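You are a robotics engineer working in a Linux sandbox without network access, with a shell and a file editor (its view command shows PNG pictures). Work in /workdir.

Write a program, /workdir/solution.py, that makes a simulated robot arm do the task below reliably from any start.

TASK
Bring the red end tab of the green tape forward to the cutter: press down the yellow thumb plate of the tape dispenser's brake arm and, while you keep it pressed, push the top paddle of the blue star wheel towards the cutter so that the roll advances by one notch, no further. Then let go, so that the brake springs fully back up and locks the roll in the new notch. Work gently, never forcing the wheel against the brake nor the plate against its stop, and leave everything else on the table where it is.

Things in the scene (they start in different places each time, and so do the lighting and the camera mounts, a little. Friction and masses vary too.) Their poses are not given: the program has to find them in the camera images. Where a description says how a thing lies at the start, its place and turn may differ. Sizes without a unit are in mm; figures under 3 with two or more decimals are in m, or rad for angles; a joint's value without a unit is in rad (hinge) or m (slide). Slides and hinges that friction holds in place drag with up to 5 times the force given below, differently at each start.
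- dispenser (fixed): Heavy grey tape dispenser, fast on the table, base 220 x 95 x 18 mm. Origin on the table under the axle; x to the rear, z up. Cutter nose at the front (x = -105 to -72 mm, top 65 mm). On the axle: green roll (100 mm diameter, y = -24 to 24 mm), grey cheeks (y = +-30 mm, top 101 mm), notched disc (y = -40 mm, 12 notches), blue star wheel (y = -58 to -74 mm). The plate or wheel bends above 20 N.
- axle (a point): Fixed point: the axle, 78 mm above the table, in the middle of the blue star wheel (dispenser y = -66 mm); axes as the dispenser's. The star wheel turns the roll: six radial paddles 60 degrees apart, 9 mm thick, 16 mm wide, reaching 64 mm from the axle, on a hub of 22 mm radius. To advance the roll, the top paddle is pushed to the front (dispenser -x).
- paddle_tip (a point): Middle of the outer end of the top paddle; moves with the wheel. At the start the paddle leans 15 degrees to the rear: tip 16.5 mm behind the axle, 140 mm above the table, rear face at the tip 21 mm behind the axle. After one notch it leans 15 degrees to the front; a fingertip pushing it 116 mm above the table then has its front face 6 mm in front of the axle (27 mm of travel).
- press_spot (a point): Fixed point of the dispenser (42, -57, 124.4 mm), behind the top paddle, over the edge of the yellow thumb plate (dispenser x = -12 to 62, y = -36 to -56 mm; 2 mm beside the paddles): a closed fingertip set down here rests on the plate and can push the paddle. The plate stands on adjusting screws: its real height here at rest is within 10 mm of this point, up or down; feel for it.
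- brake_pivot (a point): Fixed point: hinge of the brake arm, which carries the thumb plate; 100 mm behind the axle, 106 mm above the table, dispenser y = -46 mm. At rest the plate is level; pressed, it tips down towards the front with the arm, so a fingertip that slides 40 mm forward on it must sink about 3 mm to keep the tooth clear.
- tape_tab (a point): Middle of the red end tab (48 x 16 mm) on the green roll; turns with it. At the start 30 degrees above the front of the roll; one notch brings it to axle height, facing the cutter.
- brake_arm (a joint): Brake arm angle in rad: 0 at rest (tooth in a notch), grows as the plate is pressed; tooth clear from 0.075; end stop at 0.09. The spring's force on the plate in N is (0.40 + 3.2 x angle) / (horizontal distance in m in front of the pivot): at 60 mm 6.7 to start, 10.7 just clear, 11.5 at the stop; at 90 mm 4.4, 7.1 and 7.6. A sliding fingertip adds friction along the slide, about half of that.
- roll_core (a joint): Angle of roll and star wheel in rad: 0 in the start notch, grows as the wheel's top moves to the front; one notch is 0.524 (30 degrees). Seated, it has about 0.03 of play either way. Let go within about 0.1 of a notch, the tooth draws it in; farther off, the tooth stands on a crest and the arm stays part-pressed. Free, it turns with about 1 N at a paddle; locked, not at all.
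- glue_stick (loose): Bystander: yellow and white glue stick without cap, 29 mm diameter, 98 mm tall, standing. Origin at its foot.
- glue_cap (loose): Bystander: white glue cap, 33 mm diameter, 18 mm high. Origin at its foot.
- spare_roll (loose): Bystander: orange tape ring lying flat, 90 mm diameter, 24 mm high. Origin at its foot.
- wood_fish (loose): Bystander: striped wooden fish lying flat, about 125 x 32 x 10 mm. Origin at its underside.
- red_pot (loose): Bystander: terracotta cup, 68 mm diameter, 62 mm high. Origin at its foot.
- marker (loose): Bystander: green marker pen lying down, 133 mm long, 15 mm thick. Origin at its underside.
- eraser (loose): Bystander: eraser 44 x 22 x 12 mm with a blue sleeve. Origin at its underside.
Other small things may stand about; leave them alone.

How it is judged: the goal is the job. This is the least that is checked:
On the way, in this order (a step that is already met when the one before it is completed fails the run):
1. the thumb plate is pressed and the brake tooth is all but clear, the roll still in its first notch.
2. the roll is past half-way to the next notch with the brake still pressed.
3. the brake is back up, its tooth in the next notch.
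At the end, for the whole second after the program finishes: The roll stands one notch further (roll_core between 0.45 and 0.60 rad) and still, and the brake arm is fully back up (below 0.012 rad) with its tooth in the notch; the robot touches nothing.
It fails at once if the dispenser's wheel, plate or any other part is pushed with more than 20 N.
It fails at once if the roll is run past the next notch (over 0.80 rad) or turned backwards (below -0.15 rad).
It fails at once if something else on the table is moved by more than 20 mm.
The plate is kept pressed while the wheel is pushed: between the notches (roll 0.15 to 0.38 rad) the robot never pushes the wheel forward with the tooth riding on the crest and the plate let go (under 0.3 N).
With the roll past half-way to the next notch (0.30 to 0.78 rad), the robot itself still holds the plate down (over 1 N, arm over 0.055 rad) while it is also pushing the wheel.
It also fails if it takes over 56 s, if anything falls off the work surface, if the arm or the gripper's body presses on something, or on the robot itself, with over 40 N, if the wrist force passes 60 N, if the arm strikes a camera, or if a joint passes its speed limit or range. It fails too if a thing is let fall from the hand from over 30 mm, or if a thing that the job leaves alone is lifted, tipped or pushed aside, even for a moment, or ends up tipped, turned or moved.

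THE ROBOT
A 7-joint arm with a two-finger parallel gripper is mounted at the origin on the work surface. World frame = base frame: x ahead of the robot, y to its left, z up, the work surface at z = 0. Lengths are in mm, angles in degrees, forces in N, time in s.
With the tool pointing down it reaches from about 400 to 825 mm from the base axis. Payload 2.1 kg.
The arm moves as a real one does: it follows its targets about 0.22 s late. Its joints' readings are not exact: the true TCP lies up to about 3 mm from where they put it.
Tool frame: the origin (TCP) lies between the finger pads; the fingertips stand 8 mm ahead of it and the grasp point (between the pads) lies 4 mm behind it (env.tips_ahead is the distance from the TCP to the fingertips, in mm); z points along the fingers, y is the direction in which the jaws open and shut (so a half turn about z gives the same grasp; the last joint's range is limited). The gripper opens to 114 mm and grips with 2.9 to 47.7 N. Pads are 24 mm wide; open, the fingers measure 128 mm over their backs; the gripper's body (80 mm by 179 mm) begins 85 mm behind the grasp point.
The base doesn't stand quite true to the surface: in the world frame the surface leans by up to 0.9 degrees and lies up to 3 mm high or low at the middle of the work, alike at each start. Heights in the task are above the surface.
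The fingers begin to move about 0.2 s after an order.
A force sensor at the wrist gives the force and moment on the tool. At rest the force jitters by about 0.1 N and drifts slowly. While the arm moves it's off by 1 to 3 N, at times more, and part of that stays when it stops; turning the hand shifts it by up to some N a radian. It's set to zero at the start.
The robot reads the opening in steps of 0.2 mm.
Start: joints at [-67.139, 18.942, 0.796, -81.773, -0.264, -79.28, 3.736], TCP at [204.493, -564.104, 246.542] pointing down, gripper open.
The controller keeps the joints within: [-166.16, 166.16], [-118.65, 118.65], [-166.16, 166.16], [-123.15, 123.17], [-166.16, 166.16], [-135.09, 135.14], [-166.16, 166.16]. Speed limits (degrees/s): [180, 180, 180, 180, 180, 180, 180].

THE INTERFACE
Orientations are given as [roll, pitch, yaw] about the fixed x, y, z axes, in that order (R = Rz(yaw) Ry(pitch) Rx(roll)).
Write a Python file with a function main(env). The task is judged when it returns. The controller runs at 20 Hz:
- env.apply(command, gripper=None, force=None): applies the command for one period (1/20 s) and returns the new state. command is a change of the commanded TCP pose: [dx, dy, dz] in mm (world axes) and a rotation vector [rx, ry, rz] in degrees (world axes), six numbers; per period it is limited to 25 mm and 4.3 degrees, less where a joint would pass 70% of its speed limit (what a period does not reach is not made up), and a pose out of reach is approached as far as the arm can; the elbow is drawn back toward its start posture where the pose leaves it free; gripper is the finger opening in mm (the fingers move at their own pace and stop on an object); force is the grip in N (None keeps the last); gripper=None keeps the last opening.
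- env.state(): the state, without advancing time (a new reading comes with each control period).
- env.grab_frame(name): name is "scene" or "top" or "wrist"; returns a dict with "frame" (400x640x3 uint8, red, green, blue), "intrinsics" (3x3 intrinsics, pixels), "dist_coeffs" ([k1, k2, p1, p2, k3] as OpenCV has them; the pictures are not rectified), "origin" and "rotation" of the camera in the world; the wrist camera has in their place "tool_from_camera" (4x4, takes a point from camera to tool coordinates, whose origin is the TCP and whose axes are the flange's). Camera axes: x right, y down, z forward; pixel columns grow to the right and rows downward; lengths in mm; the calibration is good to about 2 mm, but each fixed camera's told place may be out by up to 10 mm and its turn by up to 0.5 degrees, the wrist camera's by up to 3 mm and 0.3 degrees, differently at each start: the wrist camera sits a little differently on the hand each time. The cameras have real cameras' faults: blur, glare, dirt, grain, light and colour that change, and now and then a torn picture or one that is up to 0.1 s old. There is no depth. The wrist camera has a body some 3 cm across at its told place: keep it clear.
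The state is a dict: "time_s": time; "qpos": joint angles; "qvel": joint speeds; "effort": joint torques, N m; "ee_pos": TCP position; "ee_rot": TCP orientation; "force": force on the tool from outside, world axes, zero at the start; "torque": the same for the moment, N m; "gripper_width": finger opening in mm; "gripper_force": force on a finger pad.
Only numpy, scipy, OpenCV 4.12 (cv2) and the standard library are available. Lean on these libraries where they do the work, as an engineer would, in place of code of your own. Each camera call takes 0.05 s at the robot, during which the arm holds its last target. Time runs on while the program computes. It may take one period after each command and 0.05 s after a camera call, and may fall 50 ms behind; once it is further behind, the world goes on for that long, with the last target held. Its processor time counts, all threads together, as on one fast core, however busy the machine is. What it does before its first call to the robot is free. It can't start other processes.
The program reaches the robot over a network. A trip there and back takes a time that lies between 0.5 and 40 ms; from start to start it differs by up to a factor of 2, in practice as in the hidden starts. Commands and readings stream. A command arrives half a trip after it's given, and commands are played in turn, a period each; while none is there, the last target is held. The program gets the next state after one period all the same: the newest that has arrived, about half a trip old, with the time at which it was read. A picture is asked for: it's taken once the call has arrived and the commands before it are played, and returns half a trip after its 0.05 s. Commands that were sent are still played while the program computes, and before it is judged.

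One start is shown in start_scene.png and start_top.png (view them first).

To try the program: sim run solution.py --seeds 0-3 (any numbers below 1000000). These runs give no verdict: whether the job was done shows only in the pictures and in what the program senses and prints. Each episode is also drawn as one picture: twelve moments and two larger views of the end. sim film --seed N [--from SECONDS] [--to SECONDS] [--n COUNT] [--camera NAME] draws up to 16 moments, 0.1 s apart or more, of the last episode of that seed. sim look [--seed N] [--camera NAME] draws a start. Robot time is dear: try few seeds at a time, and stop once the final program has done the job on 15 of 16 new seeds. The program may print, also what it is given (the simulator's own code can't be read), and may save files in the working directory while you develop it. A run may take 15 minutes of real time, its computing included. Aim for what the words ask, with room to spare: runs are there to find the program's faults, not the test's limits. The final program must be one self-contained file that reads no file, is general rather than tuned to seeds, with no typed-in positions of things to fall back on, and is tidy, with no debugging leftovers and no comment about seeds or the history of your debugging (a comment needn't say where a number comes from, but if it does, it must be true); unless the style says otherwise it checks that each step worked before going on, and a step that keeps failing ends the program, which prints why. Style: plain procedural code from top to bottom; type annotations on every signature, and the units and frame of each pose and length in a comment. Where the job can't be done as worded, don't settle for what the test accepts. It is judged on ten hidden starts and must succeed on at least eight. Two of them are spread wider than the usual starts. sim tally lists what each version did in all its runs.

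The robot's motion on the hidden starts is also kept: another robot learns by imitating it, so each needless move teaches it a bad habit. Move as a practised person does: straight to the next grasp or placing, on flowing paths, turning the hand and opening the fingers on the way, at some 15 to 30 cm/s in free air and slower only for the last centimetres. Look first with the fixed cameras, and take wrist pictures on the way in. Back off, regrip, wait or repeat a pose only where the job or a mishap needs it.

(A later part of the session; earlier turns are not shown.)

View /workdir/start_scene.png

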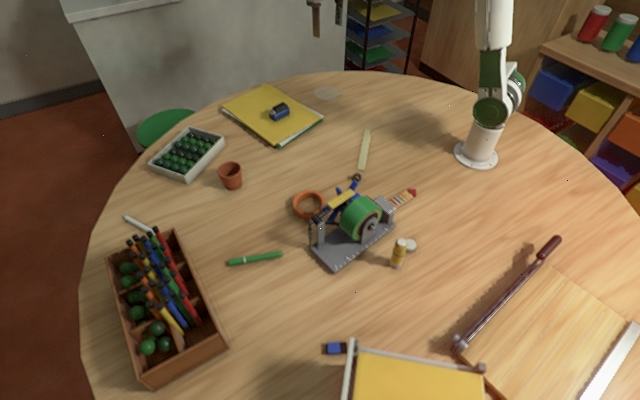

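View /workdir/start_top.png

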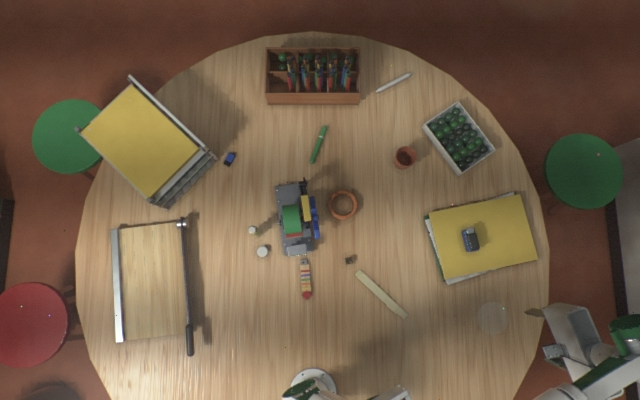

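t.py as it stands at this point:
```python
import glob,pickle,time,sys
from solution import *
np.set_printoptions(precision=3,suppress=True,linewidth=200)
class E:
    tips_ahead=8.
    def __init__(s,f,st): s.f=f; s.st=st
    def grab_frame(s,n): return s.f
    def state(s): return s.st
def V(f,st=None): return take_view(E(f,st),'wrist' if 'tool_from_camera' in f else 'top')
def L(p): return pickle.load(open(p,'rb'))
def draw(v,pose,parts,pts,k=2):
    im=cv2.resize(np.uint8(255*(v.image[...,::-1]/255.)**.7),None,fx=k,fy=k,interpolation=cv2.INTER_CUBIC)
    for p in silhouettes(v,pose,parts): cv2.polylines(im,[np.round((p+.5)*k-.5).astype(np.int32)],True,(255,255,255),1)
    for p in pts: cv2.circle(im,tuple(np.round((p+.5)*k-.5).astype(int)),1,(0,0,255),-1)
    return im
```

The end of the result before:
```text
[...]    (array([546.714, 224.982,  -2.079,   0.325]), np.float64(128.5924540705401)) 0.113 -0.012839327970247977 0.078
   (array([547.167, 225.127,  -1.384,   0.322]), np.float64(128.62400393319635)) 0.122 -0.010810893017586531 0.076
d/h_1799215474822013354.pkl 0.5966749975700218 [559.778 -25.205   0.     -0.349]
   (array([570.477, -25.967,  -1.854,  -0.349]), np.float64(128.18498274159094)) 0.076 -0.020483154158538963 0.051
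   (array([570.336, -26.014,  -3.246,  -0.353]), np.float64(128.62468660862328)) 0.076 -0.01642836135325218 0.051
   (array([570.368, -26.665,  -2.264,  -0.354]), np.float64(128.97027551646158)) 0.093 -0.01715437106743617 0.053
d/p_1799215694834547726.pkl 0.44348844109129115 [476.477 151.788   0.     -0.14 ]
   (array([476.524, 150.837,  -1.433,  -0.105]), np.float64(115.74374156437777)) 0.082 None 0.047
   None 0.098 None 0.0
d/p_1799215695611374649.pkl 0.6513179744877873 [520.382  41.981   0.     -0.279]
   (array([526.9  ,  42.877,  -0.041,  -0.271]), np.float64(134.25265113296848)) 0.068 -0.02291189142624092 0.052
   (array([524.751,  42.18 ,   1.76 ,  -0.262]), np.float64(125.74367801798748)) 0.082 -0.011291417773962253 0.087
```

```bash
cd /workdir; cat solution.py wrap.py > dev.py; sim run dev.py --seeds 5-6; cat > lg.py <<'E'
from t import *
np.set_printoptions(precision=2)
def show(p,step=2,back=8):
    h=L(p); C={n:(t,o) for n,t,o in h['calls']}; pose=C['look_closely'][1][0]; tc,zc=C['touch_plate']; print(p,pose,zc)
    T=np.array([s['time_s'] for c,s in h['log']]); i=np.searchsorted(T,tc)
    f0=np.median([s['force'] for c,s in h['log'][i-11:i+1]],0)
    c0=np.array([204.493,-564.104,238.54])
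    for j in list(range(i-back,i+2))+list(range(i+2,len(T),step)):
        c,s=h['log'][j]; q=to_dispenser(pose,fingertips(E,s)); F=axes(pose)@(s['force']-f0)
        print('%.2f'%s['time_s'],to_dispenser(pose,c+c0)[[0,2]],q,F,'a=%.3f M=%.0f |F|=%.1f'%((zc-.3-q[2])/(98-q[0]),F[2]*(98-q[0])+F[0]*(q[2]-106),np.linalg.norm(F)))
    return h,pose
if __name__=='__main__':
  rows=[]
  for p in sorted(glob.glob('d/r_*'))[-int(sys.argv[1]):]:
    h,pose=show(p); ims=[]
    for n,f,s,s0 in h['pics'][2:]:
        v=V(f,s); q=to_dispenser(pose,fingertips(E,s)); g=float(np.clip((31-q[0])/55,0,.524)) if q[2]<140 else .524
        r=fit_roll(v,pose,g); print('pic',s0['time_s'],s['time_s'],q,r, r and pushing_x(r,q[2]))
        ims.append(draw(v,pose,wheel_parts(r or g),seen_outline(v,'blue',silhouettes(v,pose,wheel_parts(g))))[300:620,300:900])
    ims=(ims+[ims[0]*0]*9)[:9]
    rows+=[np.hstack(ims[i:i+3]) for i in (0,3,6)]
  cv2.imwrite('d/m.png',np.vstack(rows))
E
python3 lg.py 2
```

View /workdir/d/m.png

```text
seed 5: ran (13.33 s, 0.17 s of it while the program computed)
  peaks (forces smoothed over 0.04 s; joint_speed as a share of its limit): {'wrist_N': 15.79, 'joint_speed': 0.34}
  printed:
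    [ 4.76477346e+02  1.51787916e+02  0.00000000e+00 -1.39626340e-01]
    [ 4.77733001e+02  1.52155653e+02 -1.93669160e+00 -1.02087085e-01] 114.5692808076841
    119.26500362934225
    0.49897366903977963
    d/r_1799216028577701394.pkl
seed 6: ran (13.97 s, 0.12 s of it while the program computed)
  peaks (forces smoothed over 0.04 s; joint_speed as a share of its limit): {'wrist_N': 15.96, 'joint_speed': 0.37}
  printed:
    [ 5.20382284e+02  4.19808056e+01  0.00000000e+00 -2.79252680e-01]
    [ 5.27062931e+02  4.36438815e+01  1.39750779e-02 -2.67786298e-01] 132.84057088585706
    132.37454730733978
    0.6242990429497782
    d/r_1799216029118259924.pkl
seed 5 drawn, picture: /workdir/pics/film_9_5.png
seed 6 drawn, picture: /workdir/pics/film_9_6.png
2 run
d/r_1799216028577701394.pkl [477.73 152.16  -1.94  -0.1 ] 119.26500362934225
4.77 [ 40.89 121.15] [ 40.9  -59.42 127.44] [-0.31 -0.36 -0.01] a=-0.148 M=-7 |F|=0.5
4.82 [ 40.89 120.41] [ 40.9  -59.22 125.9 ] [-0.02 -0.05 -0.5 ] a=-0.122 M=-29 |F|=0.5
4.87 [ 40.89 119.69] [ 40.92 -59.01 124.56] [-0.38 -0.15 -0.05] a=-0.098 M=-10 |F|=0.4
4.92 [ 40.9  119.01] [ 40.92 -58.8  123.38] [-0.05 -0.12 -0.15] a=-0.077 M=-10 |F|=0.2
4.97 [ 40.9  118.35] [ 40.92 -58.59 122.34] [-0.27  0.06  0.04] a=-0.059 M=-2 |F|=0.3
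5.02 [ 40.91 117.72] [ 40.93 -58.4  121.41] [ 0.14  0.16 -0.01] a=-0.043 M=2 |F|=0.2
5.07 [ 40.91 117.1 ] [ 40.93 -58.25 120.57] [0.02 0.13 0.29] a=-0.028 M=17 |F|=0.3
5.12 [ 40.92 116.49] [ 40.94 -58.1  119.8 ] [0.13 0.15 0.22] a=-0.015 M=14 |F|=0.3
5.17 [ 40.92 115.9 ] [ 40.96 -58.07 119.27] [-0.22 -0.16  3.62] a=-0.005 M=203 |F|=3.6
5.22 [ 40.68 115.64] [ 40.99 -58.07 119.11] [-0.64 -0.47  6.76] a=-0.003 M=377 |F|=6.8
5.27 [ 40.42 115.31] [ 40.94 -58.07 118.67] [-1.08 -0.39  6.9 ] a=0.005 M=380 |F|=7.0
5.37 [ 39.94 114.65] [ 40.83 -58.07 117.93] [-1.38 -0.76  7.57] a=0.018 M=416 |F|=7.7
5.47 [ 39.41 114.02] [ 40.77 -58.06 117.43] [-1.47 -0.88  8.16] a=0.027 M=450 |F|=8.3
5.57 [ 38.8  113.42] [ 40.72 -58.06 117.06] [-1.37 -1.41  8.7 ] a=0.033 M=483 |F|=8.9
5.67 [ 38.12 112.86] [ 40.68 -58.05 116.79] [-1.57 -1.36  8.82] a=0.038 M=489 |F|=9.1
5.77 [ 37.35 112.33] [ 40.64 -58.06 116.52] [-1.35 -1.24  9.3 ] a=0.043 M=519 |F|=9.5
5.87 [ 36.5  111.88] [ 40.57 -58.05 116.2 ] [-0.85 -1.29  9.73] a=0.048 M=550 |F|=9.9
5.97 [ 35.58 111.52] [ 40.51 -58.06 115.94] [-0.56 -1.01  9.82] a=0.053 M=559 |F|=9.9
6.07 [ 34.53 111.16] [ 40.47 -58.07 115.69] [ 0.09 -0.94  9.97] a=0.057 M=574 |F|=10.0
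6.17 [ 33.19 110.81] [ 40.4  -58.04 115.38] [ 0.2  -0.5  10.38] a=0.062 M=600 |F|=10.4
6.27 [ 31.57 110.52] [ 40.33 -58.03 114.84] [ 0.13 -0.5  10.6 ] a=0.072 M=613 |F|=10.6
6.37 [ 29.64 110.33] [ 40.24 -58.02 114.1 ] [ 0.17 -0.61 11.43] a=0.084 M=662 |F|=11.5
6.47 [ 27.52 110.29] [ 40.16 -58.02 113.73] [ 1.34 -0.32 11.62] a=0.090 M=683 |F|=11.7
6.66 [ 25.23 110.15] [ 40.06 -58.01 114.24] [ 4.82 -0.11 10.87] a=0.082 M=669 |F|=11.9
6.76 [ 22.73 109.87] [ 40.03 -58.01 114.47] [ 5.95 -0.34 10.25] a=0.077 M=645 |F|=11.9
6.86 [ 20.02 109.52] [ 39.97 -58.01 114.8 ] [7.97 0.46 9.61] a=0.072 M=628 |F|=12.5
6.96 [ 17.2 109.1] [ 37.75 -58.27 114.63] [7.53 0.5  9.28] a=0.072 M=624 |F|=12.0
7.06 [ 14.85 108.79] [ 35.16 -58.52 114.22] [7.27 0.38 9.55] a=0.075 M=660 |F|=12.0
7.24 [ 13.15 108.6 ] [ 30.92 -58.91 113.54] [7.74 0.31 9.32] a=0.081 M=684 |F|=12.1
7.34 [ 11.55 108.44] [ 30.5  -58.92 113.71] [8.24 0.57 9.65] a=0.078 M=715 |F|=12.7
7.44 [  9.66 108.17] [ 29.57 -58.94 113.98] [ 8.66  0.32 10.26] a=0.073 M=771 |F|=13.4
7.54 [  7.71 107.82] [ 28.31 -59.02 114.12] [ 8.36  0.46 10.23] a=0.070 M=781 |F|=13.2
7.64 [  5.87 107.48] [ 25.82 -59.18 113.49] [8.3  0.25 9.81] a=0.076 M=770 |F|=12.8
7.83 [  4.64 107.36] [ 22.15 -59.26 112.64] [ 7.61 -0.19  9.7 ] a=0.083 M=786 |F|=12.3
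7.92 [  3.59 107.32] [ 21.11 -59.26 112.43] [ 7.97 -0.54  9.92] a=0.085 M=814 |F|=12.7
8.03 [  2.35 107.25] [ 20.4  -59.26 112.39] [ 8.73 -0.22  9.83] a=0.085 M=819 |F|=13.1
8.12 [  0.96 107.15] [ 19.17 -59.21 112.28] [ 7.85 -0.75  9.78] a=0.085 M=820 |F|=12.6
8.22 [ -0.41 107.05] [ 17.95 -59.16 112.21] [ 8.06 -0.89  9.72] a=0.084 M=828 |F|=12.7
8.41 [ -1.6  106.95] [ 15.88 -59.   112.03] [ 8.49 -1.2   9.64] a=0.084 M=843 |F|=12.9
8.51 [ -2.77 106.86] [ 14.98 -58.92 111.96] [ 7.96 -1.22  9.87] a=0.084 M=867 |F|=12.7
8.61 [ -4.05 106.75] [ 14.13 -58.85 111.91] [ 8.37 -1.21 10.17] a=0.084 M=902 |F|=13.2
8.71 [ -5.39 106.64] [ 13.11 -58.75 111.83] [ 9.01 -1.7   9.74] a=0.084 M=879 |F|=13.4
8.81 [ -6.74 106.52] [ 11.9  -58.61 111.73] [ 8.52 -1.62  9.96] a=0.084 M=906 |F|=13.2
9.00 [ -7.89 106.43] [  9.63 -58.37 111.55] [ 8.08 -1.98  9.95] a=0.084 M=924 |F|=13.0
9.10 [ -9.03 106.33] [  9.2  -58.34 111.53] [ 8.41 -1.97  9.89] a=0.084 M=925 |F|=13.1
9.20 [-10.39 106.2 ] [  8.09 -58.26 111.48] [ 8.42 -1.96 10.26] a=0.083 M=969 |F|=13.4
9.30 [-11.43 106.1 ] [  6.95 -58.18 111.39] [ 8.31 -2.1  10.71] a=0.083 M=1020 |F|=13.7
9.40 [-11.55 106.07] [  5.67 -58.1  111.28] [ 8.19 -2.05 10.43] a=0.083 M=1007 |F|=13.4
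9.50 [-11.6  106.05] [  4.82 -58.05 111.21] [ 8.13 -2.46 10.33] a=0.083 M=1005 |F|=13.4
9.60 [-11.64 106.04] [  4.56 -58.02 111.18] [ 8.59 -2.54 10.58] a=0.083 M=1033 |F|=13.9
9.70 [-11.69 106.02] [  4.4  -58.   111.18] [ 8.77 -2.24 10.04] a=0.083 M=985 |F|=13.5
9.80 [-11.73 106.  ] [  4.1  -57.99 111.16] [ 8.47 -2.51  9.9 ] a=0.083 M=973 |F|=13.3
9.98 [-11.69 105.83] [  3.7  -57.98 111.15] [ 8.32 -2.52  8.92] a=0.083 M=884 |F|=12.5
10.08 [-11.61 105.65] [  3.55 -57.95 111.15] [ 8.45 -2.68  8.5 ] a=0.083 M=846 |F|=12.3
10.18 [-11.52 105.45] [  3.41 -57.94 111.15] [ 8.56 -2.39  8.11] a=0.083 M=811 |F|=12.0
10.28 [-11.41 105.23] [  3.27 -57.92 111.15] [ 8.18 -2.77  7.69] a=0.083 M=770 |F|=11.6
10.38 [-11.27 104.97] [  3.14 -57.92 111.13] [ 7.99 -2.55  7.79] a=0.083 M=780 |F|=11.4
10.48 [-11.12 104.7 ] [  3.14 -57.91 111.07] [ 7.76 -2.61  9.51] a=0.083 M=942 |F|=12.6
10.58 [-10.99 104.41] [  3.15 -57.92 111.01] [ 7.58 -2.6  11.45] a=0.084 M=1124 |F|=14.0
10.68 [-10.85 104.11] [  3.14 -57.89 110.92] [ 7.16 -2.4  13.21] a=0.085 M=1289 |F|=15.2
10.78 [-10.12 106.46] [  3.15 -57.88 110.87] [ 7.12 -2.59 14.3 ] a=0.085 M=1391 |F|=16.2
10.88 [ -9.38 108.83] [  3.17 -57.88 110.92] [ 6.19 -3.02 12.93] a=0.085 M=1257 |F|=14.7
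10.98 [ -8.57 111.48] [  3.14 -57.87 111.11] [ 7.56 -2.38  7.85] a=0.083 M=783 |F|=11.2
11.08 [ -7.61 114.49] [  2.05 -57.61 111.65] [ 6.89 -1.62  6.01] a=0.076 M=615 |F|=9.3
11.18 [ -6.45 122.23] [  1.48 -57.43 113.01] [ 6.1  -1.67  4.94] a=0.062 M=520 |F|=8.0
11.28 [ -5.91 135.63] [  0.78 -57.21 114.47] [ 6.1  -0.85 -2.41] a=0.046 M=-183 |F|=6.6
11.38 [ -5.91 148.71] [ -0.48 -56.83 118.87] [ 5.67 -0.15 -3.06] a=0.001 M=-229 |F|=6.4
11.48 [ -5.91 158.93] [ -1.16 -55.45 128.57] [ 5.53 -0.5  -2.55] a=-0.097 M=-128 |F|=6.1
11.58 [ -5.91 165.71] [ -3.76 -53.41 139.94] [ 2.94 -0.05 -1.41] a=-0.206 M=-43 |F|=3.3
11.68 [ -5.91 168.69] [ -8.68 -50.72 150.79] [ 1.09 -2.28  0.82] a=-0.298 M=137 |F|=2.7
11.78 [ -3.51 171.  ] [ -7.85 -48.55 159.37] [-0.37 -0.63  0.18] a=-0.382 M=-0 |F|=0.8
11.88 [ -0.3  172.75] [ -6.44 -48.42 164.96] [ 0.1  -0.42  0.49] a=-0.440 M=57 |F|=0.7
pic 6.4667 6.5583 [ 40.1  -58.03 113.9 ] None None
pic 7.0583 7.1417 [ 32.91 -58.72 113.87] -0.043471414994303806 23.021750037634497
pic 7.6417 7.725 [ 23.93 -59.25 113.02] 0.06539518135551925 18.55547722984041
pic 8.225 8.3083 [ 17.   -59.09 112.13] 0.1725021744205682 14.573482918388763
pic 8.8083 8.9 [ 10.61 -58.48 111.61] 0.28780837032447004 10.627094084420536
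pic 9.8 9.8833 [  3.93 -57.98 111.15] 0.5065263749750265 3.358696948720092
pic 11.8833 11.9667 [ -6.3  -49.51 168.16] 0.4989738566097371 -10.164767926418719
d/r_1799216029118259924.pkl [527.06  43.64   0.01  -0.27] 132.37454730733978
4.80 [ 40.96 133.19] [ 41.01 -57.8  136.2 ] [ 0.27 -0.15  0.05] a=-0.072 M=11 |F|=0.3
4.85 [ 40.96 132.64] [ 41.   -57.74 135.57] [ 0.    0.04 -0.11] a=-0.061 M=-6 |F|=0.1
4.90 [ 40.96 132.09] [ 40.99 -57.7  134.95] [-0.    0.28 -0.27] a=-0.051 M=-15 |F|=0.4
4.95 [ 40.97 131.56] [ 40.99 -57.67 134.35] [-0.02  0.05 -0.16] a=-0.040 M=-10 |F|=0.2
5.00 [ 40.97 131.02] [ 40.98 -57.64 133.78] [ 0.1   0.01 -0.12] a=-0.030 M=-4 |F|=0.2
5.05 [ 40.97 130.49] [ 40.98 -57.61 133.21] [-0.14 -0.02 -0.01] a=-0.020 M=-4 |F|=0.1
5.10 [ 40.97 129.97] [ 40.98 -57.61 132.66] [ 0.21 -0.06 -0.12] a=-0.010 M=-2 |F|=0.2
5.15 [ 40.98 129.45] [ 40.97 -57.62 132.46] [-0.44  0.15  2.88] a=-0.007 M=152 |F|=2.9
5.20 [ 40.98 128.87] [ 41.01 -57.63 132.37] [-1.   -0.14  5.45] a=-0.005 M=284 |F|=5.5
5.25 [ 40.73 128.54] [ 40.96 -57.63 132.2 ] [-1.51 -0.32  6.24] a=-0.002 M=316 |F|=6.4
5.30 [ 40.48 128.18] [ 40.85 -57.63 131.88] [-1.93 -0.11  6.85] a=0.003 M=341 |F|=7.1
5.40 [ 40.03 127.44] [ 40.66 -57.64 131.34] [-2.77 -0.31  8.12] a=0.013 M=395 |F|=8.6
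5.50 [ 39.54 126.71] [ 40.51 -57.65 130.9 ] [-2.97 -0.27  9.03] a=0.020 M=445 |F|=9.5
5.60 [ 39.   126.03] [ 40.31 -57.65 130.41] [-3.31 -0.59  9.5 ] a=0.029 M=467 |F|=10.1
5.70 [ 38.42 125.42] [ 40.12 -57.67 129.93] [-3.2  -0.32 10.09] a=0.037 M=508 |F|=10.6
5.80 [ 37.78 124.91] [ 39.91 -57.67 129.47] [-2.99 -0.66 10.3 ] a=0.045 M=528 |F|=10.7
5.90 [ 37.08 124.51] [ 39.73 -57.67 129.05] [-2.55 -0.39 10.49] a=0.052 M=552 |F|=10.8
6.00 [ 36.33 124.2 ] [ 39.55 -57.66 128.67] [-2.14 -0.39 10.69] a=0.058 M=576 |F|=10.9
6.10 [ 35.47 123.94] [ 39.38 -57.65 128.28] [-1.79 -0.4  10.97] a=0.065 M=603 |F|=11.1
6.20 [ 34.36 123.72] [ 39.2  -57.65 127.89] [-1.24 -0.33 11.18] a=0.071 M=630 |F|=11.3
6.30 [ 32.97 123.54] [ 39.   -57.65 127.43] [-0.64 -0.08 11.26] a=0.079 M=650 |F|=11.3
6.40 [ 31.31 123.43] [ 38.75 -57.65 126.87] [-0.42  0.04 12.1 ] a=0.088 M=708 |F|=12.1
6.50 [ 29.46 123.37] [ 38.76 -57.65 126.83] [-0.32  0.02 12.69] a=0.088 M=745 |F|=12.7
6.69 [ 27.4  123.26] [ 38.71 -57.64 126.86] [ 1.13  0.13 11.7 ] a=0.088 M=718 |F|=11.8
6.79 [ 25.14 123.11] [ 38.65 -57.63 126.87] [ 2.9   0.4  11.18] a=0.088 M=724 |F|=11.6
6.89 [ 22.68 122.94] [ 38.57 -57.63 126.91] [4.84 0.66 9.66] a=0.087 M=675 |F|=10.8
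6.99 [ 20.03 122.74] [ 38.5  -57.64 127.04] [7.01 1.32 8.57] a=0.085 M=657 |F|=11.1
7.09 [ 17.34 122.5 ] [ 36.11 -58.13 126.81] [6.22 1.2  8.59] a=0.085 M=661 |F|=10.7
7.28 [ 15.4  122.34] [ 31.9  -58.67 126.53] [7.3  0.49 8.7 ] a=0.084 M=725 |F|=11.4
7.38 [ 13.71 122.2 ] [ 30.33 -58.83 126.35] [7.19 0.5  9.07] a=0.085 M=760 |F|=11.6
7.48 [ 11.95 122.05] [ 29.58 -58.87 126.4 ] [8.36 0.14 8.32] a=0.083 M=739 |F|=11.8
7.58 [ 10.01 121.84] [ 28.3  -58.89 126.73] [ 7.99 -0.2   9.71] a=0.077 M=843 |F|=12.6
7.68 [  8.12 121.53] [ 26.6  -58.92 126.75] [7.88 0.42 9.53] a=0.075 M=844 |F|=12.4
7.88 [  6.7  121.31] [ 22.85 -58.97 126.06] [7.06 0.27 9.42] a=0.080 M=850 |F|=11.8
7.97 [  5.51 121.19] [ 21.68 -58.98 125.82] [ 7.01 -0.02  9.28] a=0.082 M=847 |F|=11.6
8.07 [  4.15 121.07] [ 20.61 -58.99 125.69] [ 7.08 -0.11  9.4 ] a=0.082 M=866 |F|=11.8
8.18 [  2.75 120.93] [ 19.68 -59.01 125.65] [ 7.56 -0.07  9.42] a=0.082 M=886 |F|=12.1
8.28 [  1.29 120.78] [ 18.34 -59.02 125.51] [7.22 0.24 9.37] a=0.082 M=887 |F|=11.8
8.47 [  0.06 120.65] [ 16.03 -59.05 125.34] [7.34 0.13 9.34] a=0.082 M=908 |F|=11.9
8.57 [ -1.16 120.51] [ 15.29 -59.05 125.27] [7.39 0.26 9.45] a=0.082 M=924 |F|=12.0
8.68 [ -2.55 120.37] [ 14.43 -59.08 125.19] [7.66 0.25 9.43] a=0.082 M=935 |F|=12.2
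8.78 [ -3.98 120.22] [ 13.45 -59.09 125.13] [ 7.7  -0.02  9.67] a=0.082 M=965 |F|=12.4
8.88 [ -5.42 120.07] [ 12.36 -59.1  125.06] [7.78 0.07 9.05] a=0.082 M=923 |F|=11.9
9.07 [ -6.59 119.94] [ 10.07 -59.09 124.87] [ 8.44 -0.31  9.33] a=0.082 M=979 |F|=12.6
9.18 [ -7.78 119.8 ] [  9.27 -59.06 124.82] [ 8.26 -0.55  9.15] a=0.082 M=967 |F|=12.3
9.28 [ -9.09 119.66] [  8.46 -59.05 124.73] [ 8.59 -0.87  9.47] a=0.082 M=1009 |F|=12.8
9.38 [-10.53 119.5 ] [  7.4  -59.03 124.69] [ 8.64 -0.96  9.78] a=0.082 M=1047 |F|=13.1
9.47 [-11.94 119.34] [  6.15 -58.98 124.58] [ 7.84 -1.08  9.62] a=0.082 M=1029 |F|=12.5
9.67 [-13.14 119.2 ] [  3.94 -58.91 124.4 ] [ 8.53 -1.46  9.85] a=0.082 M=1084 |F|=13.1
9.77 [-13.95 119.09] [  3.14 -58.88 124.33] [ 8.05 -1.53  9.77] a=0.082 M=1075 |F|=12.8
9.87 [-14.07 119.04] [  2.35 -58.87 124.27] [ 8.07 -1.47  9.74] a=0.082 M=1079 |F|=12.7
9.97 [-14.22 118.98] [  1.82 -58.82 124.21] [ 8.33 -1.48  9.67] a=0.082 M=1082 |F|=12.8
10.07 [-14.39 118.93] [  1.58 -58.79 124.18] [ 8.52 -1.74  9.73] a=0.082 M=1093 |F|=13.0
10.17 [-14.56 118.88] [  1.48 -58.8  124.17] [ 8.54 -1.76  9.87] a=0.082 M=1108 |F|=13.2
10.27 [-14.73 118.83] [  1.38 -58.78 124.15] [ 8.79 -1.87  9.61] a=0.082 M=1088 |F|=13.2
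10.46 [-14.87 118.63] [  1.21 -58.73 124.14] [ 8.82 -2.24  9.55] a=0.082 M=1085 |F|=13.2
10.56 [-15.   118.42] [  1.14 -58.73 124.13] [ 8.8  -2.43  9.78] a=0.082 M=1107 |F|=13.4
10.66 [-15.13 118.2 ] [  1.15 -58.72 124.13] [ 8.96 -2.58 10.  ] a=0.082 M=1131 |F|=13.7
10.76 [-15.26 117.94] [  1.14 -58.72 124.12] [ 8.8  -2.9  10.04] a=0.082 M=1131 |F|=13.7
10.86 [-15.4  117.66] [  1.13 -58.7  124.11] [ 9.02 -2.79 10.28] a=0.082 M=1159 |F|=14.0
10.96 [-15.53 117.35] [  1.13 -58.69 124.1 ] [ 8.88 -2.99 10.68] a=0.082 M=1195 |F|=14.2
11.06 [-15.66 117.02] [  1.13 -58.67 124.08] [ 8.82 -3.03 11.03] a=0.083 M=1228 |F|=14.4
11.16 [-15.8  116.66] [  1.12 -58.65 124.07] [ 8.71 -3.4  11.65] a=0.083 M=1286 |F|=14.9
11.26 [-15.93 116.28] [  1.12 -58.63 124.03] [ 8.66 -3.46 12.03] a=0.083 M=1322 |F|=15.2
11.36 [-16.06 115.88] [  1.12 -58.62 124.01] [ 8.59 -3.75 12.57] a=0.083 M=1372 |F|=15.7
11.46 [-15.89 116.78] [  1.12 -58.6  124.  ] [ 8.3  -4.01 13.04] a=0.083 M=1413 |F|=16.0
11.56 [-15.43 118.98] [  1.12 -58.59 123.99] [ 8.39 -4.13 13.22] a=0.083 M=1432 |F|=16.2
11.66 [-14.91 121.35] [  1.11 -58.59 124.  ] [ 8.81 -4.17 12.54] a=0.083 M=1373 |F|=15.9
11.76 [-14.3 124.1] [  0.62 -58.5  124.06] [ 9.67 -3.29  9.87] a=0.082 M=1136 |F|=14.2
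11.86 [-13.22 127.27] [ -2.2  -57.71 124.04] [ 7.56 -3.02  7.11] a=0.080 M=849 |F|=10.8
11.96 [-11.58 135.37] [ -4.84 -56.88 124.33] [ 5.64 -2.43  4.42] a=0.075 M=557 |F|=7.6
12.06 [-10.67 148.03] [ -5.86 -56.24 126.32] [ 4.37 -1.96 -0.27] a=0.055 M=60 |F|=4.8
12.16 [-10.67 158.35] [ -7.73 -55.29 130.27] [ 3.58 -0.5  -1.82] a=0.017 M=-106 |F|=4.1
12.26 [-10.67 165.28] [-11.06 -50.79 139.5 ] [ 0.93 -1.56 -0.08] a=-0.068 M=23 |F|=1.8
12.36 [-10.67 168.36] [-14.4  -46.41 150.18] [ 0.75 -0.91  1.  ] a=-0.161 M=145 |F|=1.5
12.46 [ -8.17 170.8 ] [-12.73 -46.13 158.99] [ 0.32 -0.11  0.11] a=-0.243 M=29 |F|=0.4
12.56 [ -4.46 172.7 ] [-11.98 -46.04 164.56] [ 0.01 -0.25  0.03] a=-0.295 M=4 |F|=0.2
pic 6.5 6.5917 [ 38.76 -57.66 126.82] -0.007962580295677842 25.16721819595861
pic 7.0917 7.1833 [ 33.81 -58.46 126.62] -0.009954550665371093 25.218168962746713
pic 7.6833 7.775 [ 24.67 -58.96 126.42] 0.05947442272989597 21.52590597271643
pic 8.275 8.375 [ 17.09 -59.04 125.44] 0.18516154252871336 15.15632742778476
pic 8.875 8.975 [ 11.13 -59.09 124.97] 0.28091486904584745 10.602900395158395
pic 9.475 9.5667 [  5.03 -58.93 124.5 ] 0.3921438705409128 5.443092163778071
pic 10.2667 10.3583 [  1.22 -58.73 124.13] 0.48708011183107436 1.0447214110419987
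pic 12.5583 12.65 [-10.16 -45.87 168.13] 0.6242990521177798 -22.370517001349523
```

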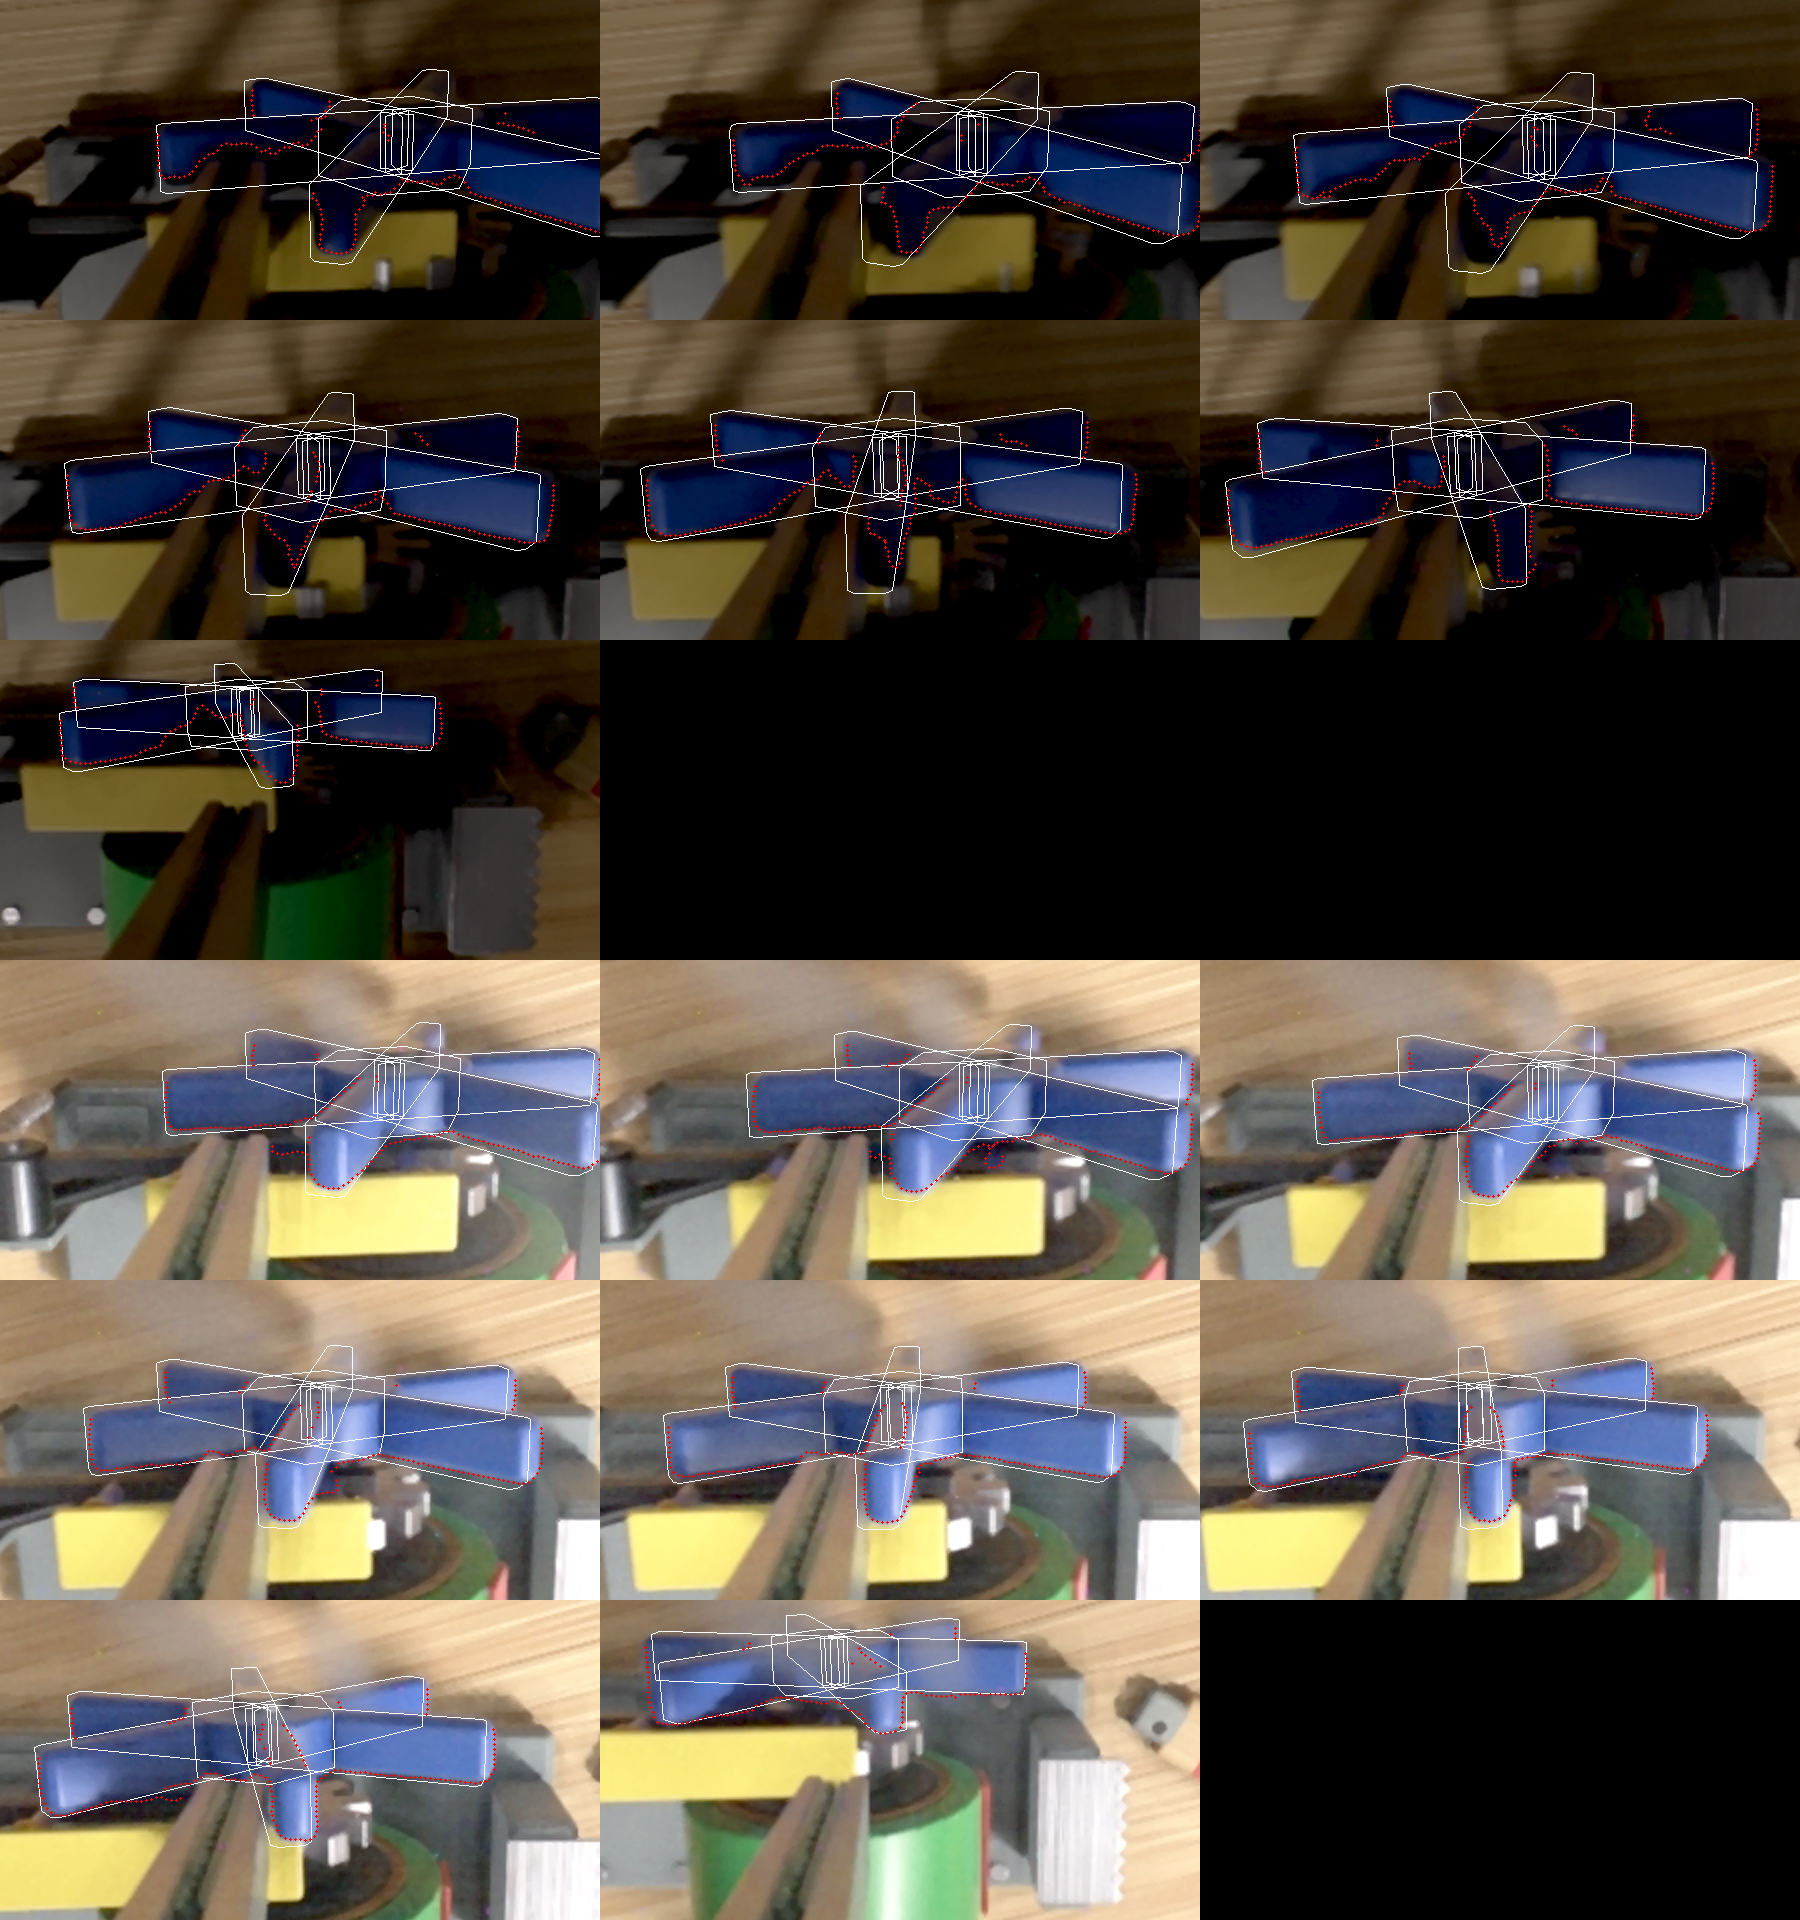

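```bash
cd /workdir; cat > c.py <<'E'
from t import *
np.set_printoptions(precision=2)
for p in sorted(glob.glob('d/r_*'))[-int(sys.argv[1]):]:
    h=L(p); C={n:(t,o) for n,t,o in h['calls']}; pose=C['look_closely'][1][0]; tc,zc=C['touch_plate']; print(p,pose,zc)
    T=np.array([s['time_s'] for c,s in h['log']]); i=np.searchsorted(T,tc)
    f0=np.median([s['force'] for c,s in h['log'][i-11:i+1]],0)
    c=np.array([c for c,s in h['log']]); e=c*0
    for j in range(3,len(c)): e[j]=e[j-1]+.28*(c[j-2]-e[j-1])
    q=np.array([fingertips(E,s) for c,s in h['log']]); F=np.array([s['force']-f0 for c,s in h['log']])@axes(pose).T
    g=(q-e)@axes(pose).T; g-=g[i-2]
    R0=from_angles(h['log'][i-2][1]['ee_rot']); r=np.array([(from_angles(s['ee_rot'])*R0.inv()).as_rotvec(degrees=True) for c,s in h['log']])@axes(pose).T
    for j in range(i,len(T),5): print('%.2f'%T[j],F[j],g[j],r[j],h['log'][j][1]['qpos']-h['log'][i-2][1]['qpos'])
    sl=slice(i,len(T)-14)
    print(np.linalg.lstsq(F[sl],np.c_[g,r][sl],rcond=None)[0].T)
E
python3 c.py 2
```

```text
d/r_1799216028577701394.pkl [477.73 152.16  -1.94  -0.1 ] 119.26500362934225
5.17 [-0.22 -0.16  3.62] [ 0.01 -0.03  0.25] [-0.01  0.    0.02] [ 0.43  0.15 -0.47  0.    0.08  0.15 -0.09]
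5.42 [-1.21 -0.64  8.07] [ 0.17 -0.35  1.54] [-0.03 -0.05  0.34] [ 1.44  0.34 -1.61  0.01  0.3   0.42 -0.6 ]
5.67 [-1.57 -1.36  8.82] [ 1.16 -0.59  2.53] [-0.04 -0.16  0.39] [ 2.37  0.44 -2.67  0.02  0.52  0.67 -0.85]
5.92 [-0.7  -1.17  9.76] [ 2.63 -0.83  3.27] [-0.   -0.35  0.34] [ 3.25  0.48 -3.67 -0.05  0.73  0.99 -0.99]
6.17 [ 0.2  -0.5  10.38] [ 4.61 -1.07  3.73] [-0.18 -0.62  0.12] [ 4.09  0.48 -4.46 -0.19  0.64  1.34 -0.65]
6.42 [ 0.58 -0.25 11.63] [ 7.55 -1.3   2.96] [-0.13 -0.94  0.06] [ 4.84  0.46 -5.28 -0.47  0.78  1.94 -0.7 ]
6.76 [ 5.95 -0.34 10.25] [12.08 -1.52  4.15] [-0.01 -1.59 -0.03] [ 5.66  0.11 -6.17 -0.87  0.9   2.65 -0.68]
7.01 [7.49 0.46 9.42] [14.54 -2.13  4.73] [ 0.02 -1.81 -0.1 ] [ 6.38 -0.31 -6.87 -1.44  1.05  3.03 -0.63]
7.34 [8.24 0.57 9.65] [14.62 -3.01  4.79] [ 0.04 -1.94 -0.22] [ 7.33 -0.86 -7.74 -2.28  1.25  3.45 -0.5 ]
7.59 [ 8.7   0.11 10.01] [16.13 -3.78  5.57] [ 0.02 -2.02 -0.29] [ 7.99 -1.17 -8.34 -2.66  1.37  3.6  -0.41]
7.92 [ 7.97 -0.54  9.92] [14.44 -4.64  4.81] [-0.06 -1.86 -0.32] [ 8.8  -1.52 -8.98 -3.35  1.5   3.75 -0.25]
8.18 [ 7.72 -0.95  9.95] [15.25 -5.34  4.93] [-0.1  -1.88 -0.36] [ 9.35 -1.7  -9.45 -3.62  1.56  3.85 -0.14]
8.51 [ 7.96 -1.22  9.87] [14.91 -5.83  4.9 ] [-0.14 -1.87 -0.39] [10.04 -1.96 -9.99 -4.01  1.65  3.95 -0.  ]
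8.76 [ 8.72 -1.79 10.05] [15.51 -6.25  4.97] [-0.16 -1.89 -0.39] [ 10.54  -2.15 -10.38  -4.28   1.7    4.05   0.09]
9.10 [ 8.41 -1.97  9.89] [15.47 -6.44  4.99] [-0.18 -1.94 -0.38] [ 11.17  -2.42 -10.86  -4.68   1.76   4.21   0.22]
9.35 [ 8.55 -1.84 10.86] [15.72 -6.65  5.09] [-0.19 -1.9  -0.37] [ 11.62  -2.62 -11.2   -4.96   1.83   4.25   0.3 ]
9.60 [ 8.59 -2.54 10.58] [15.65 -6.83  5.09] [-0.2  -1.92 -0.39] [ 12.05  -2.75 -11.56  -5.16   1.88   4.33   0.37]
9.93 [ 8.25 -2.46  9.1 ] [15.29 -7.01  5.12] [-0.21 -1.9  -0.42] [ 12.48  -2.75 -11.99  -5.18   1.98   4.33   0.36]
10.18 [ 8.56 -2.39  8.11] [15.01 -7.2   5.34] [-0.2  -1.89 -0.46] [ 12.7   -2.74 -12.22  -5.18   2.04   4.33   0.36]
10.43 [ 7.98 -2.51  8.53] [14.55 -7.37  5.74] [-0.19 -1.9  -0.46] [ 12.94  -2.73 -12.48  -5.18   2.11   4.35   0.31]
10.68 [ 7.16 -2.4  13.21] [14.25 -7.54  6.18] [-0.2  -1.91 -0.45] [ 13.18  -2.68 -12.73  -5.16   2.15   4.39   0.27]
10.93 [ 6.72 -2.71 10.51] [13.52 -7.7   5.14] [-0.2  -1.86 -0.47] [ 13.37  -2.62 -12.96  -5.08   2.23   4.32   0.21]
11.18 [ 6.1  -1.67  4.94] [10.1  -7.43  1.83] [-0.24 -1.39 -0.48] [ 13.51  -2.59 -13.1   -4.73   2.44   3.54   0.11]
11.43 [ 3.16 -0.9  -1.45] [ 4.88 -6.41 -5.75] [-0.38 -0.51  0.14] [ 13.63  -2.97 -13.1   -3.66   2.67   1.24  -0.54]
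11.68 [ 1.09 -2.28  0.82] [-2.69 -0.75 -3.78] [-0.08  0.52 -0.25] [ 13.95  -4.57 -12.91  -1.56   3.31  -3.3    0.03]
[[ 1.36 -0.04  0.38]
 [-0.48  1.53  0.02]
 [ 0.25 -0.18  0.29]
 [-0.    0.07 -0.  ]
 [-0.17  0.   -0.05]
 [-0.07  0.08  0.03]]
d/r_1799216029118259924.pkl [527.06  43.64   0.01  -0.27] 132.37454730733978
5.20 [-1.   -0.14  5.45] [ 0.03 -0.05  0.81] [-0.01 -0.02  0.17] [ 0.26  0.05 -0.31  0.02  0.07  0.06 -0.24]
5.45 [-2.92 -0.31  8.58] [-0.04 -0.12  2.06] [-0.02  0.    0.4 ] [ 0.89  0.18 -1.06  0.02  0.29  0.19 -0.66]
5.70 [-3.2  -0.32 10.09] [ 0.5  -0.21  2.77] [-0.02 -0.08  0.42] [ 1.48  0.24 -1.75 -0.1   0.48  0.46 -0.82]
5.95 [-2.29 -0.23 10.61] [ 1.41 -0.27  3.27] [-0.01 -0.21  0.42] [ 2.03  0.25 -2.39 -0.25  0.64  0.77 -0.94]
6.20 [-1.24 -0.33 11.18] [ 2.71 -0.34  3.32] [-0.   -0.35  0.41] [ 2.55  0.25 -2.98 -0.41  0.78  1.08 -1.04]
6.45 [-0.24 -0.01 12.71] [ 4.91 -0.41  2.92] [-0.08 -0.55  0.17] [ 3.07  0.22 -3.51 -0.62  0.8   1.43 -0.78]
6.79 [ 2.9   0.4  11.18] [ 8.87 -0.45  3.27] [-0.12 -1.22  0.16] [ 3.7  -0.12 -4.1  -1.12  0.72  2.23 -0.65]
7.04 [6.02 1.21 8.89] [12.96 -0.76  3.78] [ 0.   -1.64  0.06] [ 4.04 -0.49 -4.5  -1.62  0.85  2.8  -0.64]
7.38 [7.19 0.5  9.07] [12.06 -1.86  3.58] [-0.07 -1.64  0.03] [ 4.69 -1.13 -5.08 -2.59  0.96  3.12 -0.55]
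7.63 [8.09 0.23 9.88] [14.2  -2.46  4.48] [-0.1  -1.82  0.03] [ 5.14 -1.5  -5.47 -3.03  0.99  3.35 -0.48]
7.97 [ 7.01 -0.02  9.28] [12.86 -3.16  4.03] [-0.13 -1.71 -0.05] [ 5.76 -1.92 -5.98 -3.75  1.15  3.53 -0.34]
8.22 [7.61 0.12 9.26] [13.81 -3.85  4.21] [-0.14 -1.76 -0.12] [ 6.18 -2.16 -6.36 -4.11  1.22  3.7  -0.25]
8.57 [7.39 0.26 9.45] [13.52 -4.56  4.25] [-0.15 -1.78 -0.22] [ 6.72 -2.48 -6.83 -4.59  1.33  3.87 -0.12]
8.82 [7.87 0.35 9.28] [14.55 -5.31  4.46] [-0.15 -1.83 -0.29] [ 7.09 -2.69 -7.17 -4.9   1.4   4.02 -0.03]
9.18 [ 8.26 -0.55  9.15] [14.21 -5.96  4.51] [-0.2  -1.85 -0.33] [ 7.59 -3.02 -7.55 -5.39  1.42  4.18  0.13]
9.43 [ 8.37 -1.08  9.62] [14.89 -6.59  4.68] [-0.24 -1.86 -0.34] [ 7.93 -3.23 -7.8  -5.71  1.44  4.27  0.23]
9.77 [ 8.05 -1.53  9.77] [14.62 -7.16  4.75] [-0.28 -1.88 -0.36] [ 8.39 -3.56 -8.12 -6.18  1.46  4.42  0.4 ]
10.02 [ 8.64 -1.51  9.63] [15.26 -7.72  4.89] [-0.31 -1.94 -0.39] [ 8.68 -3.69 -8.34 -6.39  1.46  4.54  0.49]
10.27 [ 8.79 -1.87  9.61] [15.64 -8.27  5.  ] [-0.34 -1.97 -0.42] [ 8.92 -3.7  -8.57 -6.42  1.46  4.58  0.53]
10.61 [ 8.8  -2.56  9.71] [15.87 -8.78  5.21] [-0.37 -2.01 -0.44] [ 9.16 -3.7  -8.81 -6.44  1.48  4.62  0.57]
10.86 [ 9.02 -2.79 10.28] [16.21 -9.3   5.69] [-0.39 -2.06 -0.46] [ 9.35 -3.7  -8.99 -6.46  1.48  4.68  0.6 ]
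11.11 [ 8.88 -3.31 11.44] [16.54 -9.81  6.32] [-0.41 -2.13 -0.49] [ 9.54 -3.71 -9.17 -6.48  1.48  4.75  0.64]
11.36 [ 8.59 -3.75 12.57] [ 16.86 -10.28   7.08] [-0.43 -2.19 -0.51] [ 9.72 -3.71 -9.34 -6.51  1.48  4.83  0.68]
11.61 [ 8.52 -3.92 12.83] [ 16.96 -10.75   7.03] [-0.44 -2.24 -0.53] [ 9.88 -3.71 -9.5  -6.53  1.49  4.88  0.71]
11.86 [ 7.56 -3.02  7.11] [ 12.72 -10.36   2.65] [-0.43 -1.69 -0.56] [10.03 -3.69 -9.56 -6.47  1.72  4.33  0.7 ]
12.11 [ 5.24 -1.27 -2.99] [ 5.78 -8.73 -5.04] [-0.45 -0.72 -0.03] [10.16 -3.71 -9.53 -5.97  2.07  2.9   0.14]
12.36 [ 0.75 -0.91  1.  ] [-3.4   0.78 -4.77] [-0.03  0.57  0.07] [10.54 -4.85 -9.09 -4.05  2.82 -1.24  0.49]
[[ 1.27 -0.13  0.42]
 [-0.46  1.67 -0.05]
 [ 0.18 -0.33  0.3 ]
 [-0.02  0.07 -0.  ]
 [-0.16  0.01 -0.06]
 [-0.05  0.1   0.03]]
```

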